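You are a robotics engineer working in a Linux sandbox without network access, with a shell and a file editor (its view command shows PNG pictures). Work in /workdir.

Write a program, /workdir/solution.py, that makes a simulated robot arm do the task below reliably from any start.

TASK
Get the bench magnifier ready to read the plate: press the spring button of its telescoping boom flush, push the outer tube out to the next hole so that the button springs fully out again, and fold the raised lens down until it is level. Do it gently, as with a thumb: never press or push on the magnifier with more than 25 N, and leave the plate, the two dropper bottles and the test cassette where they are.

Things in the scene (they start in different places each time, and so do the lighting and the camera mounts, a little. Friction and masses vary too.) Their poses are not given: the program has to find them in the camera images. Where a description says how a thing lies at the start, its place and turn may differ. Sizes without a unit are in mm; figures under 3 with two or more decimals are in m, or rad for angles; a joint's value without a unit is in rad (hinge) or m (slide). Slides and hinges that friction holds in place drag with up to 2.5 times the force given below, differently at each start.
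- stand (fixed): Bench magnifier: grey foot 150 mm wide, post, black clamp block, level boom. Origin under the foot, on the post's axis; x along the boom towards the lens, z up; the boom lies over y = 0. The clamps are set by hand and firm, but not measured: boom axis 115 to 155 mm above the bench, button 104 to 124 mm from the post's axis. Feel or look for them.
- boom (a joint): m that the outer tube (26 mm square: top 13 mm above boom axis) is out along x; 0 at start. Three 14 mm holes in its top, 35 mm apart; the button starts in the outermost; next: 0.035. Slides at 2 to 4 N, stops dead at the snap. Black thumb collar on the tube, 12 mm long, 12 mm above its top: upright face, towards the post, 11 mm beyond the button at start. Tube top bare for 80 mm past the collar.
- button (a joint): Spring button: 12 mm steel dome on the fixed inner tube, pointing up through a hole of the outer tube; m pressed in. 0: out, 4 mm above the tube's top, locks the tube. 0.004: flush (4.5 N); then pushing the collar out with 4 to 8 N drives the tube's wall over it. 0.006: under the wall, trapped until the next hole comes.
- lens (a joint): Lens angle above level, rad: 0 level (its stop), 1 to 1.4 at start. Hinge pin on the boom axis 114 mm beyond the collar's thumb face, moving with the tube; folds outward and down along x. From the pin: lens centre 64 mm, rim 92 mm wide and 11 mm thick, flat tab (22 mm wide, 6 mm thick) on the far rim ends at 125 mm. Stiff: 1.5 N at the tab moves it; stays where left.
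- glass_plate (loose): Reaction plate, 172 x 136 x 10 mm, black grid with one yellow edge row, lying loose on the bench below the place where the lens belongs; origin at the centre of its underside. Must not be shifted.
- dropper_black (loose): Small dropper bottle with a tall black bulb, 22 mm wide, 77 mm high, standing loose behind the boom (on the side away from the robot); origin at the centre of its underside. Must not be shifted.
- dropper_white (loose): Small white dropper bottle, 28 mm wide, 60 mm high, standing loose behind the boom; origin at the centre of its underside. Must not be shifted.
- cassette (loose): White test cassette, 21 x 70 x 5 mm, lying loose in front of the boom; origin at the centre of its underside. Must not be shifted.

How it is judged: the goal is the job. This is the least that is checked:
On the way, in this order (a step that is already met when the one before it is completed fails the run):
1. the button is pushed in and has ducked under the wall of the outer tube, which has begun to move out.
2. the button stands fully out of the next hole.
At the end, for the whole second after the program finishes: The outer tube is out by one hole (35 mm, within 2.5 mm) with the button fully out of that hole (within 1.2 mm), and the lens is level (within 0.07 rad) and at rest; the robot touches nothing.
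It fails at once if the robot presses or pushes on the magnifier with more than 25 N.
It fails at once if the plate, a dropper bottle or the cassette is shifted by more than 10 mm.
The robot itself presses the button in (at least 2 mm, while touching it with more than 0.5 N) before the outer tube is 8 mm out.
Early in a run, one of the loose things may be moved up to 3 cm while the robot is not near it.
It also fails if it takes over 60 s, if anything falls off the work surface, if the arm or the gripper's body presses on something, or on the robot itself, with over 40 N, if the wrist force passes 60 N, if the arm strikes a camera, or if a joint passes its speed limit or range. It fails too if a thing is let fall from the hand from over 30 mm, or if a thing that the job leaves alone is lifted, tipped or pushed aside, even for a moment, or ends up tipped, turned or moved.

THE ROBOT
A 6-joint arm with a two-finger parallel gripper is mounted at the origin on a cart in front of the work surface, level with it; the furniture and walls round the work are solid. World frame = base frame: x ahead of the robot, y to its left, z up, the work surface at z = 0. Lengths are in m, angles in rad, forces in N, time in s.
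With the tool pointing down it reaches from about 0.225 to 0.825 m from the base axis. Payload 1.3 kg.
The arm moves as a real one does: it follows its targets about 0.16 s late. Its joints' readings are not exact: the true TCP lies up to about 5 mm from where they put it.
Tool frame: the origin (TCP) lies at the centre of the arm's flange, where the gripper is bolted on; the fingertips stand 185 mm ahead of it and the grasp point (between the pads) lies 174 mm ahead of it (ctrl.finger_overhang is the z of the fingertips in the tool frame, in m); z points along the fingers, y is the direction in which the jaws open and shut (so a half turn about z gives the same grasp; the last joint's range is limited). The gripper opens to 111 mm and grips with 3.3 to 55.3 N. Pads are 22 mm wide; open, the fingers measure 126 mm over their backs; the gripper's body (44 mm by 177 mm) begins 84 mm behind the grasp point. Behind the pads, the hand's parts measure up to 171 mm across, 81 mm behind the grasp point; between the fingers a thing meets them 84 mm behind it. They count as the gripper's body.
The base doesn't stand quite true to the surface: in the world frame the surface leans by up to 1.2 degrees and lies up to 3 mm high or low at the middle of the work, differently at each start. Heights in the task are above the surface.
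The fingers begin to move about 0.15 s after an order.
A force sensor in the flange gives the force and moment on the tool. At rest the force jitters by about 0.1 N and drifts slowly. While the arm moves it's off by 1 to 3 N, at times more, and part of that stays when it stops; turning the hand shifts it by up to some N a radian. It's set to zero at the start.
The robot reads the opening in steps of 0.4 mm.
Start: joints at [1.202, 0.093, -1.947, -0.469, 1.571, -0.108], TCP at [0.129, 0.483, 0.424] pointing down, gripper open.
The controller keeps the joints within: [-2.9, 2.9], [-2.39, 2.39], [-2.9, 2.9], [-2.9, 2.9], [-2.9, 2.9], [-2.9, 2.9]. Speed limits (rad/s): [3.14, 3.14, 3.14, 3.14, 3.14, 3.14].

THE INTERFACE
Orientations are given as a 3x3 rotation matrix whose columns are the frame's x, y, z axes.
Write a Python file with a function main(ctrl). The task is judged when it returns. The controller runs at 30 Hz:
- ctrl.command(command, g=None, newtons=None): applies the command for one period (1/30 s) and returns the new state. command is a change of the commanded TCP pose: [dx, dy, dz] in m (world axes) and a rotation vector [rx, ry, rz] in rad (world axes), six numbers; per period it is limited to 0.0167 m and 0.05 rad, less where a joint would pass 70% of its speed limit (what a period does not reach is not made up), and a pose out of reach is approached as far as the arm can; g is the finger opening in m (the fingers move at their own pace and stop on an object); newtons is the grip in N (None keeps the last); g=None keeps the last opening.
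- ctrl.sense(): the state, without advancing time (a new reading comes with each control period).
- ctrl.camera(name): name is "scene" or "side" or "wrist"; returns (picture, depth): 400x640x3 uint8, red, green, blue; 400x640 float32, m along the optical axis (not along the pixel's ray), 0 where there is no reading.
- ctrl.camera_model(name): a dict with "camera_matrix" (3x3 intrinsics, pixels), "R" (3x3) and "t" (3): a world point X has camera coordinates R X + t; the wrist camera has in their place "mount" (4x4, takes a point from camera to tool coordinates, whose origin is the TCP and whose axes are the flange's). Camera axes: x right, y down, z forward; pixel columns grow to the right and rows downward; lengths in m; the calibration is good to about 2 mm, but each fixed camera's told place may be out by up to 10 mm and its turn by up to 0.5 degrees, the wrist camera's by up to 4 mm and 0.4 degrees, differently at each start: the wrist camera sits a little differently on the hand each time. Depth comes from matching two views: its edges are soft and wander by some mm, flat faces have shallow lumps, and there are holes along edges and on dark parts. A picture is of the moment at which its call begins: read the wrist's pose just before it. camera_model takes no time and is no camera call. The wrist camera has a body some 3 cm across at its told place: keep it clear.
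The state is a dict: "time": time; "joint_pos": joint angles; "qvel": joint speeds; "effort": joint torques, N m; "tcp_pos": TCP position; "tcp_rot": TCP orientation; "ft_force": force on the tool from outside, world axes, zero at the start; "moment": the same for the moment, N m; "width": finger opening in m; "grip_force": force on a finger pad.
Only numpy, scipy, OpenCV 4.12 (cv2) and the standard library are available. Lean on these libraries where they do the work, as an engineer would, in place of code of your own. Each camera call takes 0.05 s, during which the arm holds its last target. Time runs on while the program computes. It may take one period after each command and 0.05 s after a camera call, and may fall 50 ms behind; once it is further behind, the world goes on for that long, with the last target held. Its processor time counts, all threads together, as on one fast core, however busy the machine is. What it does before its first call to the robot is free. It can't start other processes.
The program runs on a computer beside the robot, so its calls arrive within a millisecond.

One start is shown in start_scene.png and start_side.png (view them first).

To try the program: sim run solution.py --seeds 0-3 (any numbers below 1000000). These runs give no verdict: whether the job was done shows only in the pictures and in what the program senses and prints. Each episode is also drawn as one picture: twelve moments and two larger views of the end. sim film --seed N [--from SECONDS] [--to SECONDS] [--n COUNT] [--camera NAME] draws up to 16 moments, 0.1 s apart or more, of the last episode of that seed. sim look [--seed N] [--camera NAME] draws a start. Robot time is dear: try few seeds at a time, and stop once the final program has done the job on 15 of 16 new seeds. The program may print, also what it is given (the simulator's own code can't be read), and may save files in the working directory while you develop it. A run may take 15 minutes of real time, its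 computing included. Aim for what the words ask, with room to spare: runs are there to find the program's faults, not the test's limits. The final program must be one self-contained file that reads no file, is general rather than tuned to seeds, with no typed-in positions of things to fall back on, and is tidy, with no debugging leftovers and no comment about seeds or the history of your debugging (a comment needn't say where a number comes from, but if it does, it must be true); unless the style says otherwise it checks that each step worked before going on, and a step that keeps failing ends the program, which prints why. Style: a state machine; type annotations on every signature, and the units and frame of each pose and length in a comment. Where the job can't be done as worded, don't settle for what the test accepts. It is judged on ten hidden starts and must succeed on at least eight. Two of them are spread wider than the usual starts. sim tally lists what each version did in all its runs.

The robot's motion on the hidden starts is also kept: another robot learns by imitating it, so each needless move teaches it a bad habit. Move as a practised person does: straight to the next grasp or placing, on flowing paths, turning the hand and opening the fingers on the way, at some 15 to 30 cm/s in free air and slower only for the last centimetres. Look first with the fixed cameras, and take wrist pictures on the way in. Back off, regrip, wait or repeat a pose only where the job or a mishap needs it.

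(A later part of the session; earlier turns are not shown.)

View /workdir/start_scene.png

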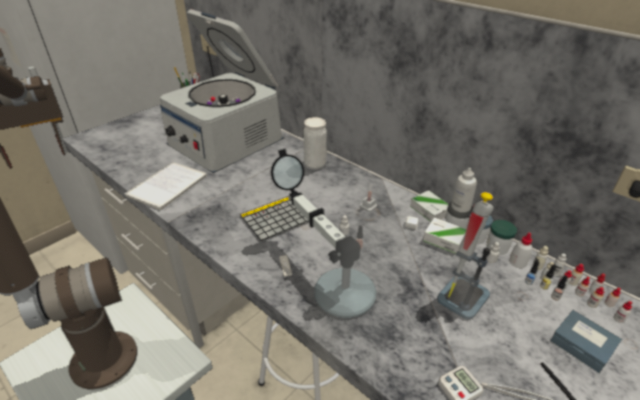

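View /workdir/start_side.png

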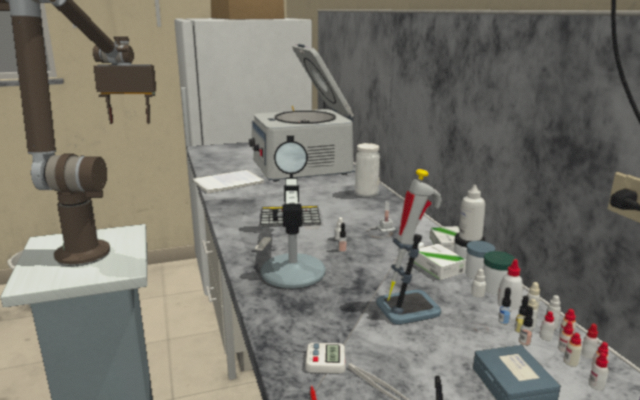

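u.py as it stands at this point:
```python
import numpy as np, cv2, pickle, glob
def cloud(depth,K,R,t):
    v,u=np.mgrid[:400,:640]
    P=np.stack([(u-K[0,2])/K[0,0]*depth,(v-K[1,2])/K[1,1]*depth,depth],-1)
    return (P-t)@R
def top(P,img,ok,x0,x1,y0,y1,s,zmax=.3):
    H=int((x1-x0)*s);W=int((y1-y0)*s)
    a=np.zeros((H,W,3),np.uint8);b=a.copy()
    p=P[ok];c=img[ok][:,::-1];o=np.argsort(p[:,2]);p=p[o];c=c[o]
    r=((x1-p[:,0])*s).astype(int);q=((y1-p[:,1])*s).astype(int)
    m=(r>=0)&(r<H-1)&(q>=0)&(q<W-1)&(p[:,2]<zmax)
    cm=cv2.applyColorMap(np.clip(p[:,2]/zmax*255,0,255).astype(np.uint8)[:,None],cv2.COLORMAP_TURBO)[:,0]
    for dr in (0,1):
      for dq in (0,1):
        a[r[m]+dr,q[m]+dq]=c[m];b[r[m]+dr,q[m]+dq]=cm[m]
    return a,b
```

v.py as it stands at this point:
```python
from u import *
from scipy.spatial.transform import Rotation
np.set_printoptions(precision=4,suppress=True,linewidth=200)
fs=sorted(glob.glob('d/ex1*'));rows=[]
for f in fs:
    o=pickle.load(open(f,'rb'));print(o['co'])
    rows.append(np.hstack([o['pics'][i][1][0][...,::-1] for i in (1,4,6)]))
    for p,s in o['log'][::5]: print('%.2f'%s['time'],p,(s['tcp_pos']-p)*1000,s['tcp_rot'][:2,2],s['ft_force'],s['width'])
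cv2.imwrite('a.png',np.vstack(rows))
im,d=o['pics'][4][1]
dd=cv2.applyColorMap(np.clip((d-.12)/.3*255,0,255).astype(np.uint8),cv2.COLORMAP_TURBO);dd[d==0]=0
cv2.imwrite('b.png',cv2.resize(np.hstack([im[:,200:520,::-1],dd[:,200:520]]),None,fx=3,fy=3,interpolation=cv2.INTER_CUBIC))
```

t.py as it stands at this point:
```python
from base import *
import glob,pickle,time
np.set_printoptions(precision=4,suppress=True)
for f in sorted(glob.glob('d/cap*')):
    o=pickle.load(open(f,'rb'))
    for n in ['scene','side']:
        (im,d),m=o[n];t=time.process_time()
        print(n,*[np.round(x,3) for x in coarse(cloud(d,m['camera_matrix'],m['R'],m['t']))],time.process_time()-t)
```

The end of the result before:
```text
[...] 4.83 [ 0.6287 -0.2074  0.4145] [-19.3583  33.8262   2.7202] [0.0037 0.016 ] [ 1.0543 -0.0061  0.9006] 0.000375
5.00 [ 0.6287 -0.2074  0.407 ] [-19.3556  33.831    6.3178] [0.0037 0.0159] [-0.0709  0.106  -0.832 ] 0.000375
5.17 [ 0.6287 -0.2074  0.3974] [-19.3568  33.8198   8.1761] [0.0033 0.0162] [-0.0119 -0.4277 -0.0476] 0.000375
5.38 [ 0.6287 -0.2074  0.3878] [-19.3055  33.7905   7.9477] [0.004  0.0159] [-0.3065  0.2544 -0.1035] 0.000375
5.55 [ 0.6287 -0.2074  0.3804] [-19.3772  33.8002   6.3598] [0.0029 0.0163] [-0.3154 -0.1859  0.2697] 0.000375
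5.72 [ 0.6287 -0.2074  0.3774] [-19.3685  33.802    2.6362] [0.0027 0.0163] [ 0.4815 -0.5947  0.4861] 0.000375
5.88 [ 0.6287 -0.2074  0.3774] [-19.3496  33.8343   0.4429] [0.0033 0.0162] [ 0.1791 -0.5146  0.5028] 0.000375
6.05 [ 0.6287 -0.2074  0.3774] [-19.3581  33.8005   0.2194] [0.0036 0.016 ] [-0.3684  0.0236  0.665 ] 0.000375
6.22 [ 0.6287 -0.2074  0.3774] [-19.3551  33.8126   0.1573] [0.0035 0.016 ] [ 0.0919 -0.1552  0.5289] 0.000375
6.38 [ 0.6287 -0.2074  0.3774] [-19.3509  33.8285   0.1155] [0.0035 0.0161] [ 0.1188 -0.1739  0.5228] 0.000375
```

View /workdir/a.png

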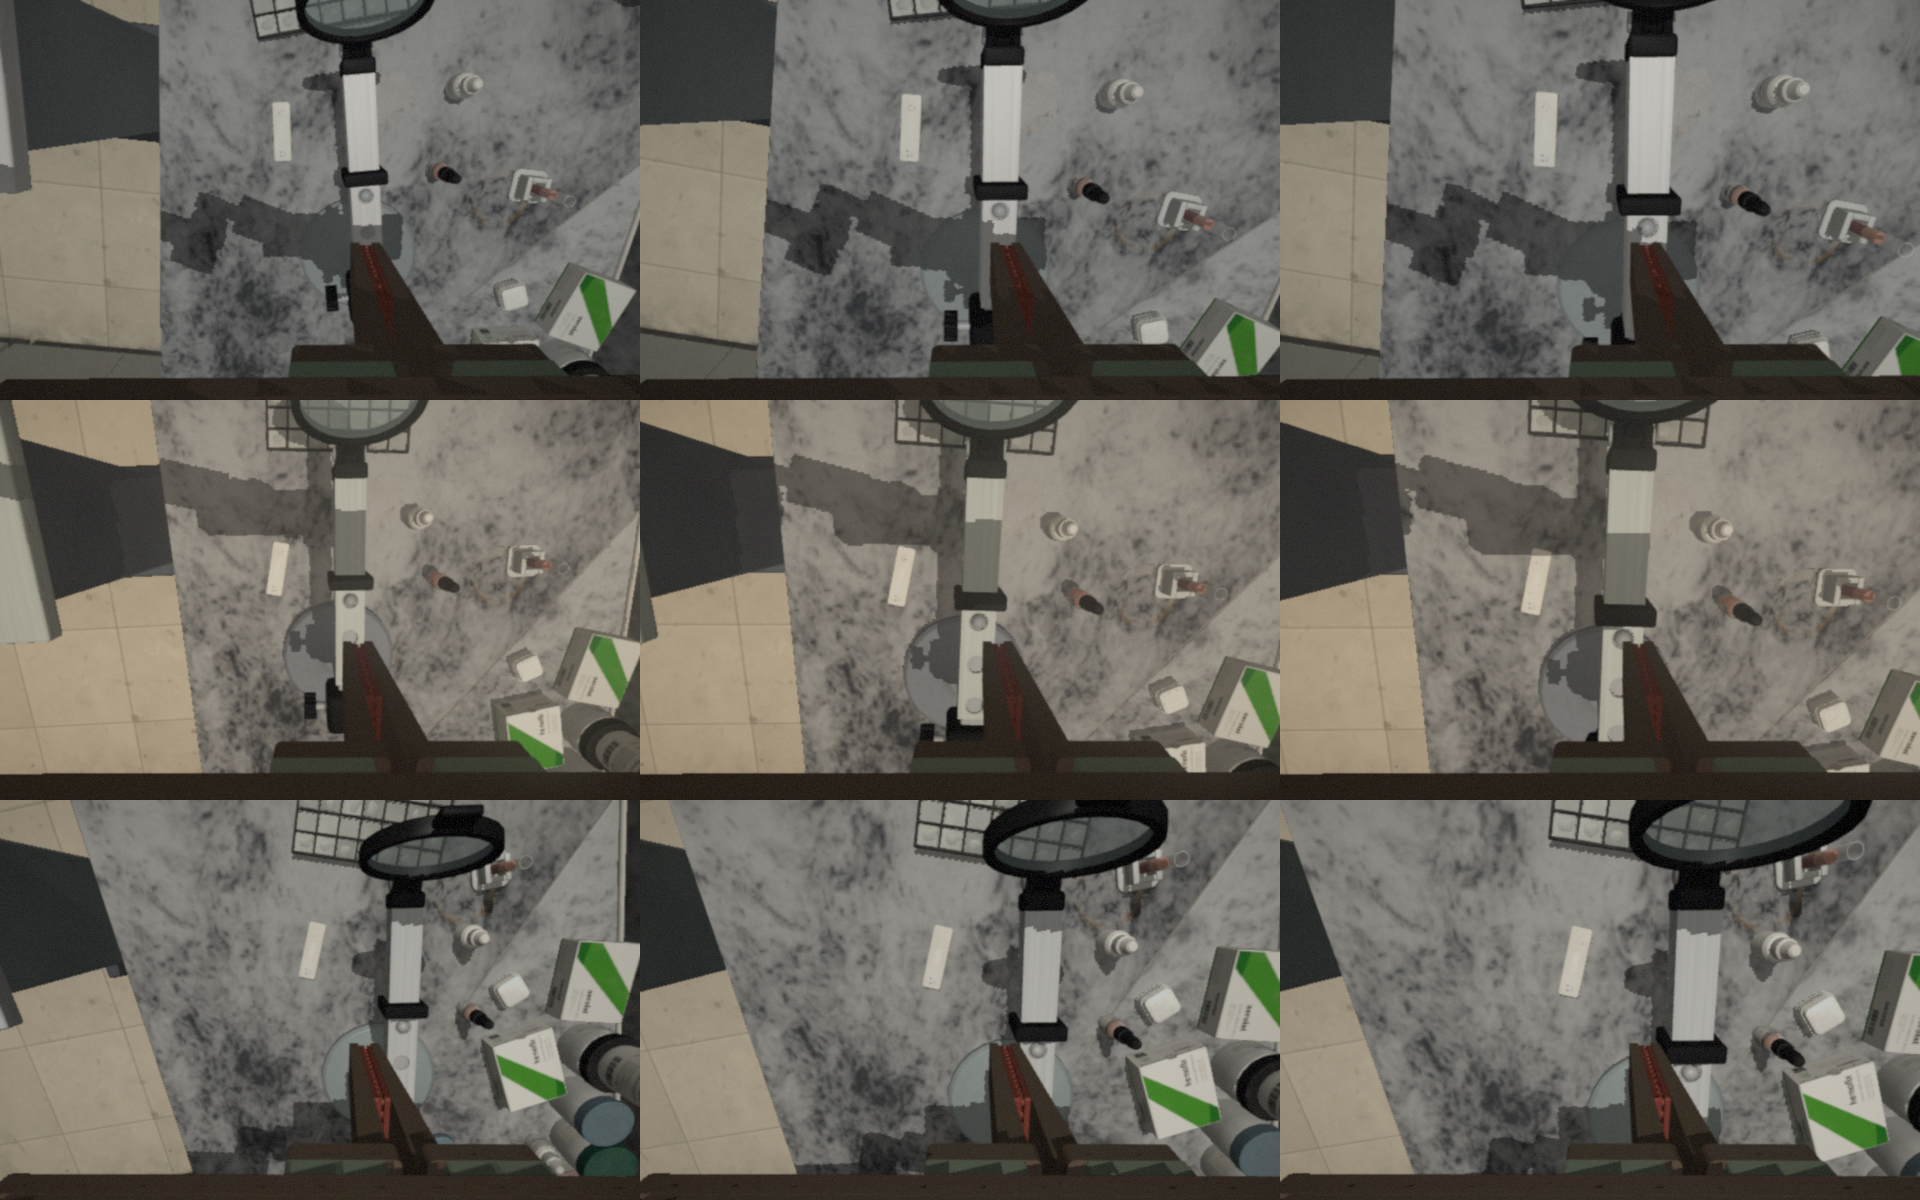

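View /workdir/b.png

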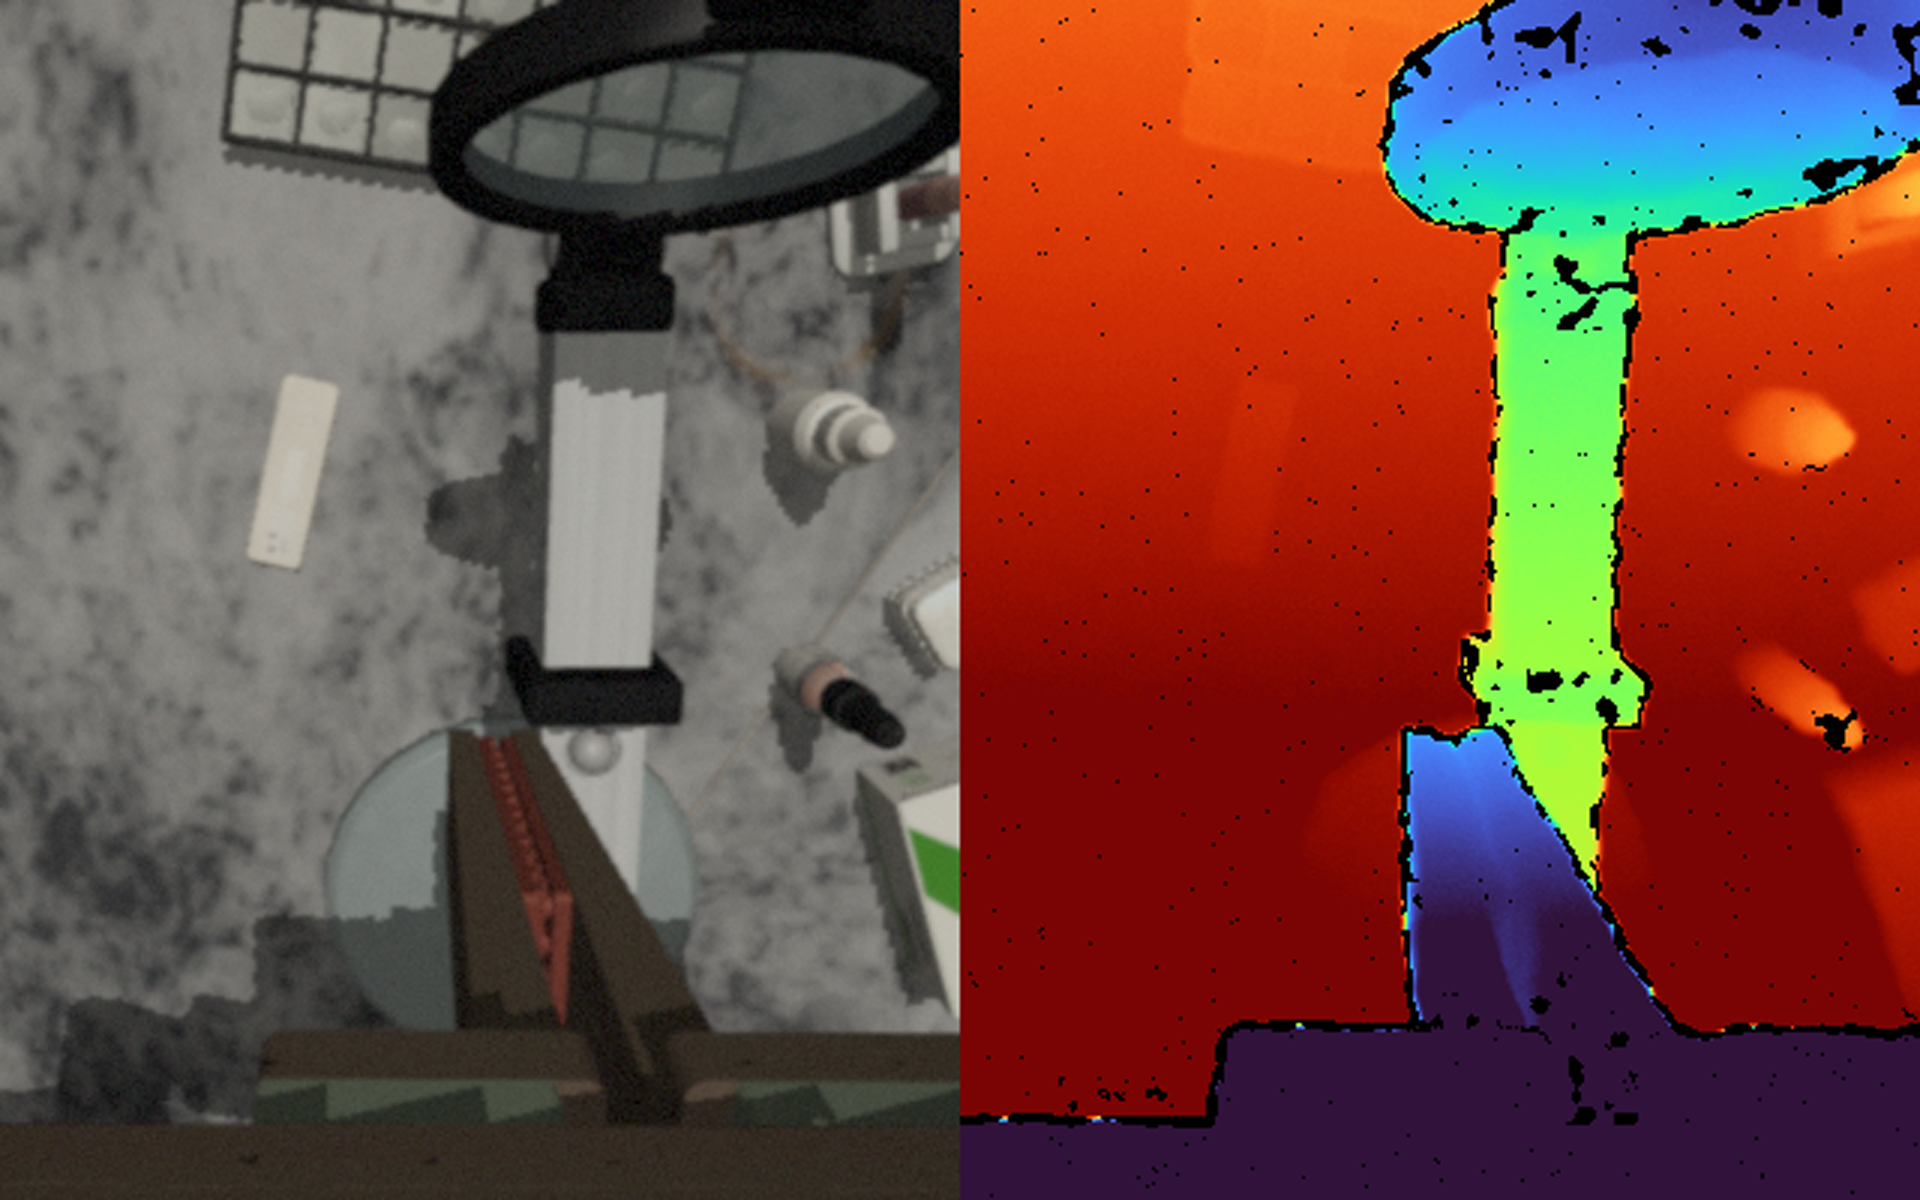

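```bash
cd /workdir; cat > v.py <<'E'
from u import *
np.set_printoptions(precision=1,suppress=True,linewidth=200)
fs=sorted(glob.glob('d/ex1*'));rows=[]
for f in fs:
    o=pickle.load(open(f,'rb'));K=o['m']['camera_matrix'];M=o['m']['mount'];print()
    r=[]
    for i in (0,4):
        s,(im,d)=o['pics'][i]
        P=cloud(d,K,M[:3,:3].T,-M[:3,:3].T@M[:3,3])*1000
        ok=(d>0)&(abs(P[...,1])<30)&(abs(P[...,0])<25)&(P[...,2]<200)
        for z in range(135,195,6):
            q=P[ok&(abs(P[...,2]-z)<3)]
            if len(q)>5:print(z,len(q),np.percentile(q[:,0],[10,50,90]),np.percentile(q[:,1],[2,50,98]))
        print()
        dd=cv2.applyColorMap(np.clip((d-.14)/.06*255,0,255).astype(np.uint8),cv2.COLORMAP_TURBO);dd[d==0]=0
        r+=[np.clip(im[225:305,335:415,::-1]*2.,0,255).astype(np.uint8),dd[225:305,335:415]]
    rows.append(np.hstack(r))
cv2.imwrite('b.png',cv2.resize(np.vstack(rows),None,fx=5,fy=5,interpolation=cv2.INTER_NEAREST))
E
python3 v.py
```

View /workdir/b.png

```text

135 716 [-0.4  7.7  8.7] [-9.3  1.4 11.2]
141 477 [5.  8.5 9.3] [-9.1 -0.1 11.4]
147 375 [2.6 8.4 9.2] [-8.9 -0.7 13.1]
153 317 [1.1 8.3 9. ] [-8.6 -0.7 14.6]
159 296 [3.5 8.3 8.9] [-8.3 -0.1 14.6]
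165 230 [-1.3  8.2  9. ] [-7.9 -0.  15. ]
171 186 [1.6 8.2 8.8] [-7.5  0.3 15.6]
177 173 [1.8 8.1 8.9] [-7.1  1.1 19.5]
183 54 [1.2 7.2 8.5] [-6.4  2.7 16.4]
189 21 [-11.    3.8   5.1] [-6.1  0.2 22.2]

135 734 [-0.3  7.6  8.8] [-9.6  1.6 10.1]
141 471 [5.5 8.4 9.2] [-9.4 -0.1 11. ]
147 379 [2.8 8.5 9.3] [-9.  -1.1 11. ]
153 297 [4.2 8.3 9.1] [-8.7  0.2 11.1]
159 275 [3.5 8.2 8.9] [-8.4 -1.2  9.2]
165 233 [6.7 8.2 9. ] [-8.1 -1.3  9. ]
171 197 [-0.5  8.   9. ] [-7.8 -0.1  9.4]
177 154 [1.2 8.1 9. ] [-7.3  0.5  9.4]
183 57 [2.8 6.9 8.3] [-6.9  1.8 15.2]
189 21 [-12.8   4.9   5.9] [-6.5 -2.2 16.4]


135 822 [-1.8  8.3  9.7] [-13.3  -2.2   6.3]
141 386 [7.4 9.1 9.6] [-13.   -3.7   8.4]
147 344 [7.6 8.9 9.4] [-12.9  -3.8   7.7]
153 331 [7.6 9.1 9.8] [-12.4  -3.7   7.6]
159 245 [7.6 9.1 9.6] [-12.3  -4.2   8.3]
165 217 [7.4 8.9 9.5] [-11.9  -4.1   5.7]
171 185 [6.8 8.9 9.5] [-11.4  -3.4  14.5]
177 124 [5.9 8.9 9.4] [-11.   -3.    5.2]
183 48 [3.9 7.6 9.1] [-10.1  -1.    8.3]
189 20 [-1.5  5.5  6.8] [-10.2  -0.2   9.6]

135 824 [-1.3  8.3  9.7] [-13.4  -2.2   6.2]
141 382 [5.9 9.1 9.7] [-13.2  -3.8  10.4]
147 355 [7.3 9.  9.5] [-12.7  -3.9   9.5]
153 300 [6.5 9.  9.6] [-12.5  -3.7   8.3]
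159 251 [7.3 8.8 9.5] [-12.2  -3.7   6. ]
165 229 [3.6 8.7 9.4] [-12.   -3.6  14.9]
171 196 [6.1 8.6 9.3] [-11.7  -3.9   7.4]
177 155 [4.6 8.7 9.4] [-11.2  -3.2  12.3]
183 57 [-1.2  7.8  8.9] [-10.7  -1.6  12.1]
189 27 [-6.1  4.9  7.4] [-10.4  -3.5  14.3]


135 791 [-2.8  6.4  8.2] [-10.6   0.9   9.1]
141 452 [5.7 7.7 8.4] [-10.3  -0.3  10.7]
147 339 [4.5 7.6 8.3] [-9.7 -0.7 12.5]
153 319 [5.6 7.5 8.1] [-9.1 -0.5 12.9]
159 244 [5.5 7.5 8.1] [-8.6 -0.8 11.3]
165 231 [4.7 7.4 8.2] [-8.3 -0.9  9. ]
171 181 [3.3 7.4 8.2] [-8.1 -0.6 11.4]
177 158 [3.6 7.3 8. ] [-7.5 -0.1  9.8]
183 66 [-8.9  6.7  7.6] [-7.3  1.2  7.8]
189 33 [1.3 4.5 5.6] [-7.2  1.2 15.2]

135 824 [-2.9  6.5  8. ] [-10.6   0.9  10.1]
141 444 [6.  7.7 8.4] [-10.2  -0.6  10. ]
147 358 [2.6 7.5 8.2] [-9.9 -0.3 12.9]
153 328 [4.4 7.5 8.1] [-9.  -0.4 11.5]
159 270 [1.6 7.4 8. ] [-8.8 -1.9 12.4]
165 230 [5.9 7.5 8.2] [-8.2 -0.3 12.7]
171 184 [3.4 7.5 8.3] [-8.1 -1.1 14.5]
177 164 [2.5 7.5 8.1] [-7.5  0.5  8.1]
183 66 [3.7 6.6 7.5] [-7.3  0.9 14. ]
189 38 [-19.8   4.1   5.9] [-6.9 -2.5 12.5]
```

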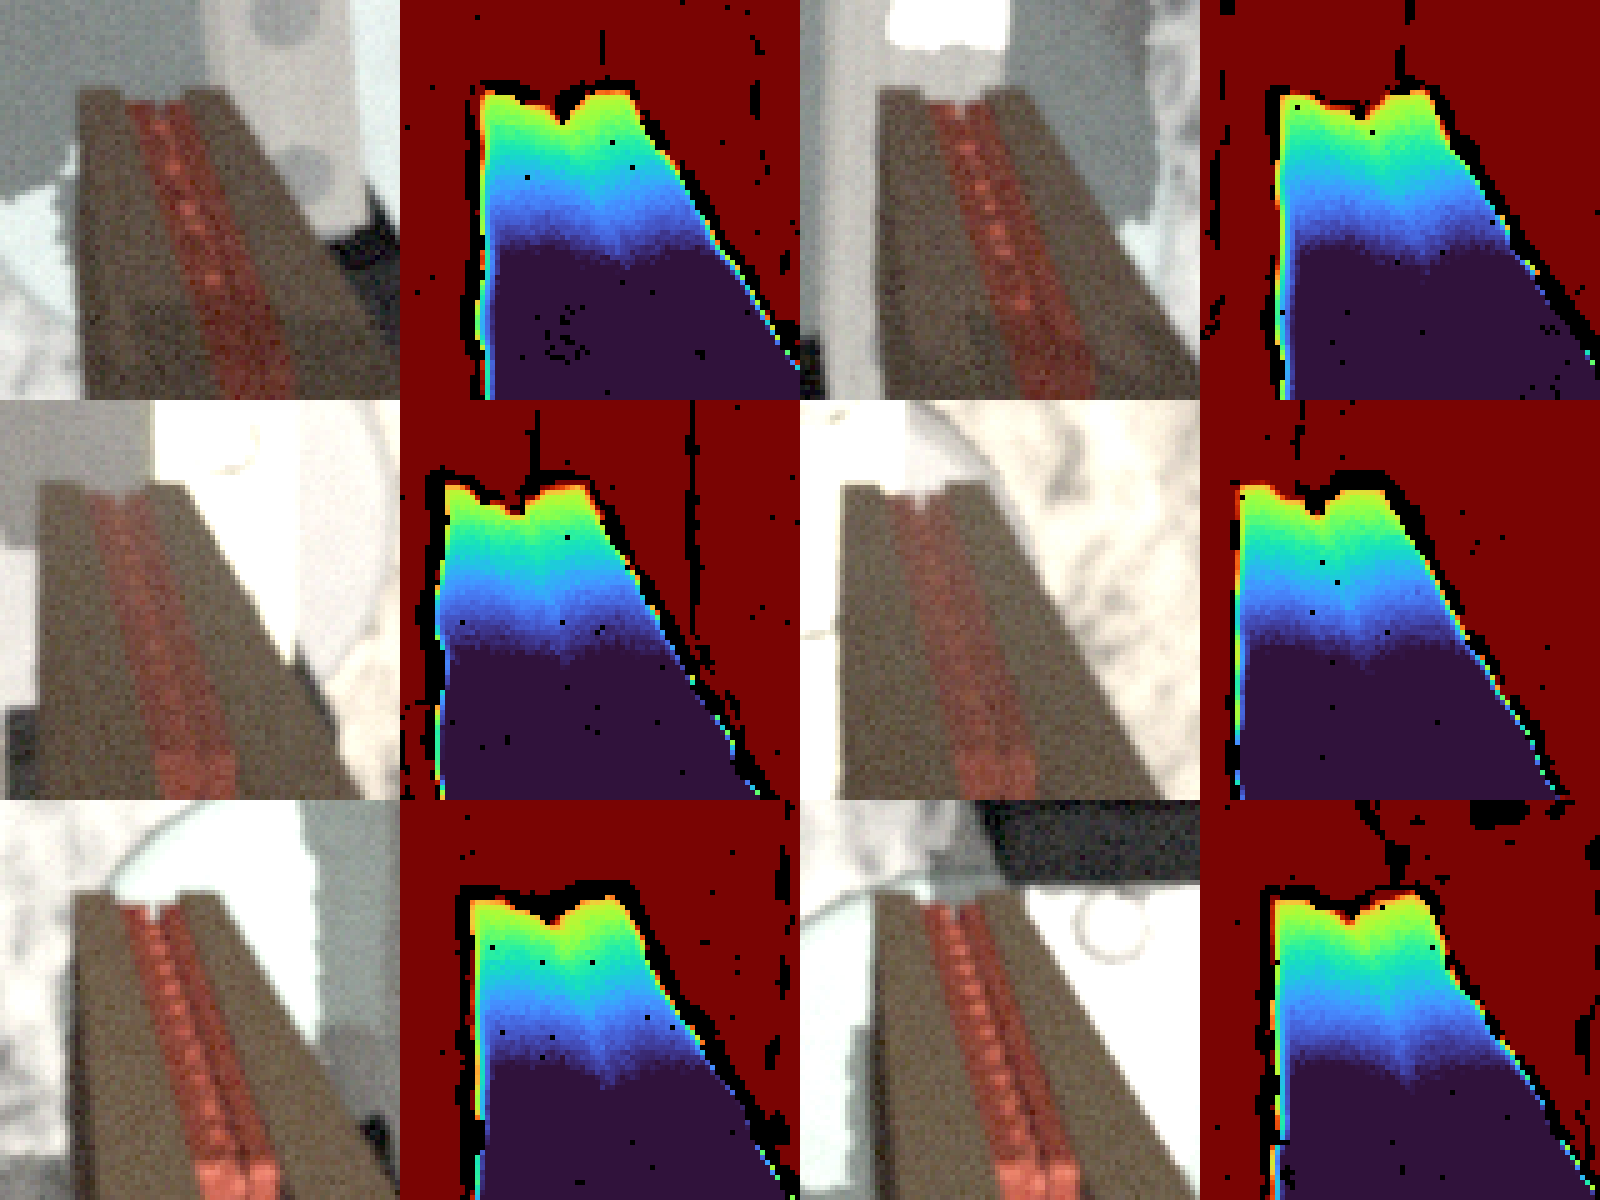

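```bash
cd /workdir; cat > head.py <<'E'
"""Get the bench magnifier ready: press its button, push the boom out one hole, fold the lens level.

The shut fingers are used as a thumb. The fixed cameras find the magnifier, wrist pictures taken
on the way in refine it, and every contact is felt with the force sensor.

Units are m, rad, N and s throughout. Frames:
  world  the robot's base frame.
  tool   origin at the flange, z along the fingers, y along the jaws' travel.
  boom   origin on the tube's top, at the foot of the collar's thumb face, as it lies at the start;
         x along the boom towards the lens, z along the bench's normal.
"""
from __future__ import annotations

from dataclasses import dataclass, replace
from enum import Enum, auto
from typing import Any, Callable

import cv2
import numpy as np
from numpy.typing import NDArray
from scipy.interpolate import BPoly
from scipy.spatial.transform import Rotation

Array = NDArray[np.float64]

# The magnifier (m, boom frame, unless noted).
TUBE_HALF = 0.013        # half the side of the square tube
COLLAR_LENGTH = 0.012    # along x
COLLAR_HEIGHT = 0.012    # above the tube's top
BUTTON_HEIGHT = 0.004    # above the tube's top, when out
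HOLE_PITCH = 0.035       # along x
PIN_X = 0.114            # hinge pin beyond the thumb face
LENS_CENTRE = 0.064      # from the pin
TAB_RADIUS = 0.117       # from the pin to the middle of the tab
TAB_HALF = 0.003         # half the tab's thickness

# The robot.
PERIOD = 1 / 30          # s
ARM_LAG = 0.15           # s by which the arm follows its target
FINGER_HALF = 0.0085     # m, tool x of the shut fingers' leading face, near the tip
GRIP = 20.0              # N that keep the fingers shut
MAX_STEP = 0.014         # m per period, inside the controller's limit
MAX_TURN = 0.04          # rad per period, inside the controller's limit
FREE_SPEED = 0.28        # m/s in free air
ACCELERATION = 0.6       # m/s^2


class StepFailed(Exception):
    """A step did not work; the message says why."""


@dataclass(frozen=True)
class Boom:
    """Where the magnifier is."""

    origin: Array        # m, world: origin of the boom frame
    axes: Array          # 3x3, world: columns are the boom frame's axes
    lens_angle: float    # rad above level

    def to_world(self, points: Any) -> Array:
        """Points in m, boom frame -> m, world."""
        return np.asarray(points) @ self.axes.T + self.origin

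    def to_boom(self, points: Array) -> Array:
        """Points in m, world -> m, boom frame."""
        return (points - self.origin) @ self.axes

    def hand_rotation(self) -> Rotation:
        """Tool orientation (world): fingers square to the bench, tool x along the boom."""
        return Rotation.from_matrix(self.axes * [1, -1, -1])


@dataclass(frozen=True)
class View:
    """One picture with its camera's pose."""

    picture: NDArray[np.uint8]
    depth: NDArray[np.float32]   # m along the optical axis
    intrinsics: Array            # 3x3, pixels
    axes: Array                  # 3x3, world: columns are the camera's axes
    origin: Array                # m, world

    def cloud(self, stride: int = 1) -> Array:
        """The depth readings as points (m, world), from every stride-th row and column."""
        depth = self.depth[::stride, ::stride]
        rows, columns = np.nonzero(depth)
        pixels = np.column_stack([columns * stride, rows * stride, np.ones(len(rows))])
        rays = pixels @ (self.axes @ np.linalg.inv(self.intrinsics)).T
        return rays * depth[rows, columns, None] + self.origin

    def brightness(self, points: Array) -> Array:
        """Grey levels seen at a 2-D grid of points (m, world); NaN outside the picture."""
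        seen = (points - self.origin) @ self.axes @ self.intrinsics.T
        pixels = (seen[..., :2] / seen[..., 2:]).astype(np.float32)
        grey = cv2.cvtColor(self.picture, cv2.COLOR_RGB2GRAY).astype(np.float32)
        return cv2.remap(grey, pixels, None, cv2.INTER_LINEAR, borderValue=np.nan).astype(float)


# ---------------------------------------------------------------------------------- perception

def boom_axes(heading: Array, normal: Array) -> Array:
    """Axes (world) with z along the unit normal and x as near to heading as that allows."""
    across = np.cross(normal, heading)
    across /= np.linalg.norm(across)
    return np.column_stack([np.cross(across, normal), across, normal])


def fit_bench(points: Array) -> Array:
    """(a, b, c) of the bench's plane z = a x + b y + c, from points in m, world."""
    reach = np.hypot(points[:, 0], points[:, 1])
    near = points[(points[:, 0] > 0.25) & (reach < 0.825) & (abs(points[:, 2]) < 0.04)][::5]
    if len(near) < 200:
        raise StepFailed("the bench is not in view")
    design = np.column_stack([near[:, :2], np.ones(len(near))])
    plane = np.array([0.0, 0.0, np.median(near[:, 2])])
    for tolerance in (0.02, 0.01, 0.006, 0.004):  # m
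        inside = abs(design @ plane - near[:, 2]) < tolerance
        plane = np.linalg.lstsq(design[inside], near[inside, 2], rcond=None)[0]
    return plane


def match_outline(xy: Array, height: Array) -> tuple[Array, float]:
    """Find, seen from above, a free-standing bar with a taller lens at one end.

    xy are points in m, world, and height their heights above the bench in m.
    Returns the bar's middle (m, world xy) and its heading towards the lens (rad, world).
    """
    cell = 0.0125  # m
    corner = xy.min(axis=0)
    index = ((xy - corner) / cell).astype(int)

    def occupancy(chosen: NDArray[np.bool_]) -> NDArray[np.float32]:
        grid = np.zeros(index.max(axis=0) + 1, np.float32)
        np.add.at(grid, tuple(index[chosen].T), 0.2)
        return np.minimum(grid, 1)

    def share(grid: NDArray[np.float32], region: NDArray[np.bool_]) -> NDArray[np.float32]:
        return cv2.filter2D(grid, -1, region / region.sum(), borderType=cv2.BORDER_CONSTANT)

    low, high = occupancy(height < 0.175), occupancy(height > 0.185)
    tall = np.maximum(low, high)
    dx, dy = np.mgrid[-15:16, -15:16] * cell
    candidates = []
    for heading in np.linspace(-np.pi, np.pi, 40, endpoint=False):
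        along = dx * np.cos(heading) + dy * np.sin(heading)
        aside = abs(dy * np.cos(heading) - dx * np.sin(heading))
        score = (share(low, (along > -0.13) & (along < 0.11) & (aside < 0.014))
                 + share(high, (along > 0.12) & (along < 0.18) & (aside < 0.035))
                 - 2 * share(tall, (abs(along) < 0.08) & (aside > 0.04) & (aside < 0.07)))
        _, best, _, (column, row) = cv2.minMaxLoc(score)
        candidates.append((best, heading, row, column))
    best, heading, row, column = max(candidates)
    if best < 0.8:
        raise StepFailed("nothing in view has the magnifier's outline")
    return corner + (np.array([row, column]) + 0.5) * cell, heading


def fit_line(points: Array) -> tuple[float, Array]:
    """Robust line through 2-D points (m): its slope and a point on it (m)."""
    dx, dy, x, y = cv2.fitLine(points.astype(np.float32), cv2.DIST_HUBER, 0.002, 1e-4, 1e-3).ravel()
    return float(dy / dx), np.array([x, y], float)


def centred(boom: Boom, centre_line: Array, top: float) -> Boom:
    """The boom frame moved onto the tube's centre line (xy points) and top (z); m, boom frame."""
    slope, (x, y) = fit_line(centre_line)
    return replace(boom, origin=boom.to_world([0, y - slope * x, top]),
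                   axes=boom_axes(boom.axes @ [1, slope, 0], boom.axes[:, 2]))


def locate_from_afar(views: list[View]) -> Boom:
    """The magnifier's pose, to about 15 mm, from the fixed cameras' depth."""
    clouds, planes = [], []
    for view in views:
        points = view.cloud()
        plane = fit_bench(points)
        points[:, 2] -= points[:, :2] @ plane[:2] + plane[2]
        points = points[(points[:, 2] > 0.10) & (points[:, 2] < 0.30) & (points[:, 0] > 0.25)]
        clouds.append(points[np.hypot(points[:, 0], points[:, 1]) < 0.9])
        planes.append(plane)
    points, plane = np.vstack(clouds), np.mean(planes, axis=0)
    if len(points) < 500:
        raise StepFailed("nothing stands on the bench")
    middle, heading = match_outline(points[:, :2], points[:, 2])
    points[:, 2] += points[:, :2] @ plane[:2] + plane[2]
    normal = np.array([-plane[0], -plane[1], 1.0])
    axes = boom_axes(np.array([np.cos(heading), np.sin(heading), 0.0]), normal / np.linalg.norm(normal))
    boom = Boom(np.append(middle, middle @ plane[:2] + plane[2] + 0.148), axes, 0.0)

    for _ in range(2):
        local = boom.to_boom(points)
        tube = local[(abs(local[:, 0]) < 0.08) & (abs(local[:, 1]) < 0.03) & (local[:, 2] < 0.04)]
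        top = np.percentile(tube[:, 2], 70)
        boom = centred(boom, tube[tube[:, 2] > top - 0.010, :2], top)

    # The lens's plane meets the boom's axis at the pin, which fixes the place along the boom.
    x, y, z = boom.to_boom(points).T
    lens = (x > 0.07) & (x < 0.23) & (abs(y) < 0.03) & (z > 0.02) & (z < 0.085)
    if lens.sum() < 50:
        raise StepFailed("the raised lens is not in view")
    lean, (z_mid, x_mid) = fit_line(np.column_stack([z[lens], x[lens]]))
    pin = x_mid - lean * (z_mid + TUBE_HALF) + TAB_HALF
    return Boom(boom.to_world([pin - PIN_X, 0, 0]), boom.axes, float(np.arctan2(1, lean)))


def mount_error(points: Array, overhang: float) -> Array:
    """How far from their true place the wrist camera sees the shut fingers (m, tool).

    points is the camera's cloud in m, tool; overhang is the fingertips' tool z in m.
    """
    x, y, z = points.T
    finger = points[(abs(x) < 0.02) & (abs(y) < 0.02) & (z > overhang - 0.04) & (z < overhang - 0.01)]
    if len(finger) < 100:
        raise StepFailed("the wrist camera does not see the shut fingers")
    face = np.median(finger[:, 0])
    sides = np.percentile(finger[abs(finger[:, 0] - face) < 0.0012, 1], [5, 95])
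    return np.array([face - FINGER_HALF, sides.mean(), 0.0])


def refine_from_wrist(view: View, boom: Boom) -> Boom:
    """The magnifier's pose, to about 1 mm, from a wrist picture taken above the tube."""
    points = view.cloud()
    points = points[np.linalg.norm(boom.to_boom(points)[:, 1:], axis=1) < 0.045]
    for half_width, half_height in ((0.04, 0.02), (0.02, 0.004)):  # m
        x, y, z = boom.to_boom(points).T
        near = (abs(y) < half_width) & (abs(z) < half_height)
        bare = near & (x > 0.025) & (x < 0.075)
        if bare.sum() < 300:
            raise StepFailed("the wrist camera does not see the tube")
        top = np.median(z[bare])
        flat = near & (abs(z - top) < 0.003)
        centre_line = []
        for start in np.arange(-0.08, 0.09, 0.005):
            strip = y[flat & (x >= start) & (x < start + 0.005)]
            if len(strip) > 30:
                left, right = np.percentile(strip, [3, 97])
                if abs(right - left - 1.85 * TUBE_HALF) < 0.004:
                    centre_line.append((start + 0.0025, (left + right) / 2))
        if len(centre_line) < 8:
            raise StepFailed("the wrist camera does not see the tube's edges")
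        boom = centred(boom, np.array(centre_line), top)

    # The collar is the first black band met on the way back from the bare stretch of the tube.
    xs, ys = np.arange(0.06, -0.04, -0.00025), np.linspace(-0.008, 0.008, 9)
    grid = np.stack(np.broadcast_arrays(xs[:, None], ys, 0.0), axis=-1)
    profile = np.median(view.brightness(boom.to_world(grid)), axis=1)
    x, y, z = boom.to_boom(points).T
    raised = x[(abs(y) < 0.01) & (abs(z - COLLAR_HEIGHT) < 0.004) & (x > xs[-1]) & (x < xs[0])]
    if len(raised) < 30:
        raise StepFailed("the wrist camera does not see the collar")
    middle = np.median(raised)
    black = np.median(profile[abs(xs - middle) < 0.004])
    around = (xs < middle + 0.012) & (xs > middle)
    if not profile[around][0] > 1.4 * black:
        raise StepFailed("the collar does not stand out from the tube")
    edge = xs[around][np.argmax(profile[around] < black + 0.35 * (profile[around][0] - black))]
    return replace(boom, origin=boom.to_world([edge - COLLAR_LENGTH, 0, 0]))
E
cat > t.py <<'E'
import cv2; cv2.setNumThreads(1)
from head import *
import glob,pickle,time
np.set_printoptions(precision=4,suppress=True)
for f in sorted(glob.glob('d/cap*')):
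    o=pickle.load(open(f,'rb'));t=time.process_time()
    b=locate_from_afar([View(*o[n][0],o[n][1]['camera_matrix'],o[n][1]['R'].T,-o[n][1]['R'].T@o[n][1]['t']) for n in ('scene','side')])
    print(b.origin,np.arctan2(b.axes[1,0],b.axes[0,0]),b.lens_angle,time.process_time()-t)
rows=[]
for f in sorted(glob.glob('d/ex1*')):
    o=pickle.load(open(f,'rb'));p,yaw,ang,ht,c=o['co'];K=o['m']['camera_matrix'];M=o['m']['mount']
    n=np.r_[-c[:2],1];b0=Boom(p,boom_axes(np.array([np.cos(yaw),np.sin(yaw),0]),n/np.linalg.norm(n)),ang);r=[];print()
    for s,(im,d) in o['pics']:
        t=time.process_time()
        e=mount_error(View(im,d,K,M[:3,:3],M[:3,3]).cloud(),.185)
        v=View(im,d,K,s['tcp_rot']@M[:3,:3],s['tcp_pos']+s['tcp_rot']@(M[:3,3]-e))
        try:b=refine_from_wrist(v,b0)
        except StepFailed as x:print(x);b=b0
        print(e*1000,b0.to_boom(b.origin)*1000,'%.4f'%(b0.axes.T@b.axes[:,0])[1],b.to_boom(s['tcp_pos']+.185*s['tcp_rot'][:,2]),time.process_time()-t)
        gx,gy=np.mgrid[.1:-.06:-.0004,.03:-.03:-.0004]
        a=cv2.cvtColor(np.nan_to_num(v.brightness(b.to_world(np.stack([gx,gy,0*gx],-1)))).astype(np.uint8),cv2.COLOR_GRAY2BGR)
        for x in(-.011,-.046):cv2.circle(a,(75,int(round((.1-x)/.0004))),18,(0,0,255),1)
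        a[::4,[42,107]]=(0,255,0);a[220,::3]=(0,255,0);r.append(a)
    rows.append(np.hstack(r))
cv2.imwrite('a.png',np.vstack(rows))
E
OMP_NUM_THREADS=1 OPENBLAS_NUM_THREADS=1 python3 t.py
```

View /workdir/a.png

```text
[ 0.5046 -0.1839  0.1195] 1.711119613180255 1.1060766003603582 0.11081518800000001
[ 0.5467 -0.0709  0.153 ] 1.5664025019745837 1.2123812546093737 0.087209121
[ 0.5555 -0.08    0.1336] 1.7692220070666276 1.269127355503669 0.08776231099999998
[ 0.6333 -0.191   0.1438] 1.3826941782956634 1.27776708496497 0.09585612099999996
[ 0.4909 -0.1555  0.1494] 1.4944270150711905 1.341341602753265 0.09006959399999992
[ 0.592  -0.1473  0.1574] 1.5808225271095724 1.2317655600208801 0.08795536100000001

[-0.181  0.057  0.   ] [-7.7502 -8.0521 -5.5248] -0.0014 [0.0082 0.0427 0.1709] 0.028471742999999994
[-0.1741 -0.0593  0.    ] [-7.5    -8.726  -5.6254] -0.0009 [-0.0019  0.0192  0.1486] 0.027464361000000048
[-0.139   0.0258  0.    ] [-7.25   -8.9165 -5.5536] 0.0024 [-0.0031  0.0086  0.1258] 0.026490591000000063
[-0.228  -0.1736  0.    ] [-6.9996 -9.6605 -5.5826] 0.0056 [-0.0044  0.0085  0.105 ] 0.027281741999999998
[-0.2744 -0.1563  0.    ] [-6.7497 -9.7888 -5.6037] 0.0021 [-0.0056  0.0088  0.0975] 0.02710540100000003
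[-0.1115 -0.0422  0.    ] [-6.9998 -9.5083 -5.6344] 0.0028 [-0.0056  0.0085  0.0856] 0.027731481999999863
[-0.1918 -0.1335  0.    ] [ -6.75   -10.0188  -5.5831] 0.0031 [-0.0064  0.009   0.0575] 0.02572431900000005

[ 0.4499 -3.9455  0.    ] [-10.7404   1.7895   5.4848] -0.0377 [0.0004 0.0392 0.1627] 0.024194727999999888
[ 0.3514 -4.0571  0.    ] [-10.2393   1.4134   5.5383] -0.0378 [-0.0045  0.012   0.1459] 0.024156368000000095
[ 0.4223 -4.0829  0.    ] [-10.2401   0.8932   5.4489] -0.0384 [-0.0022  0.0011  0.124 ] 0.02487222900000008
[ 0.4643 -4.0229  0.    ] [-10.2405   0.8802   5.5252] -0.0410 [-0.0006 -0.0009  0.1033] 0.025118258999999865
[ 0.3243 -4.0434  0.    ] [-9.994   0.7183  5.5023] -0.0394 [-0.0007 -0.001   0.0957] 0.024987067999999946
[ 0.2698 -4.0098  0.    ] [-9.9835  1.0421  5.4884] -0.0395 [-0.0007 -0.0015  0.0838] 0.02540950899999994
[ 0.3626 -3.9739  0.    ] [-9.7382  1.0356  5.5015] -0.0422 [-0.0011 -0.0019  0.0558] 0.025164238999999977

[-0.9839 -0.8296  0.    ] [ -5.999  -12.3704  -1.1461] 0.0115 [0.0273 0.0842 0.162 ] 0.025512988999999875
[-0.9883 -0.7148  0.    ] [ -5.2503 -12.4607  -1.3972] 0.0136 [0.0239 0.052  0.1418] 0.023961017999999834
[-0.9885 -0.7328  0.    ] [ -4.7495 -12.2169  -1.402 ] 0.0051 [0.0223 0.0375 0.1223] 0.024365587999999994
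[-1.0404 -0.643   0.    ] [ -4.7487 -12.5003  -1.4079] 0.0131 [0.0226 0.0374 0.0991] 0.024944399000000006
[-1.0098 -0.68    0.    ] [ -4.7479 -13.1357  -1.4122] 0.0256 [0.0242 0.0377 0.0912] 0.02470978800000001
[-1.0448 -0.7576  0.    ] [ -4.7492 -12.8266  -1.4728] 0.0203 [0.0237 0.0376 0.0794] 0.025412459
[-1.0104 -0.5435  0.    ] [ -4.4976 -12.1881  -1.4446] 0.0117 [0.0225 0.0372 0.0513] 0.024935487999999895
```

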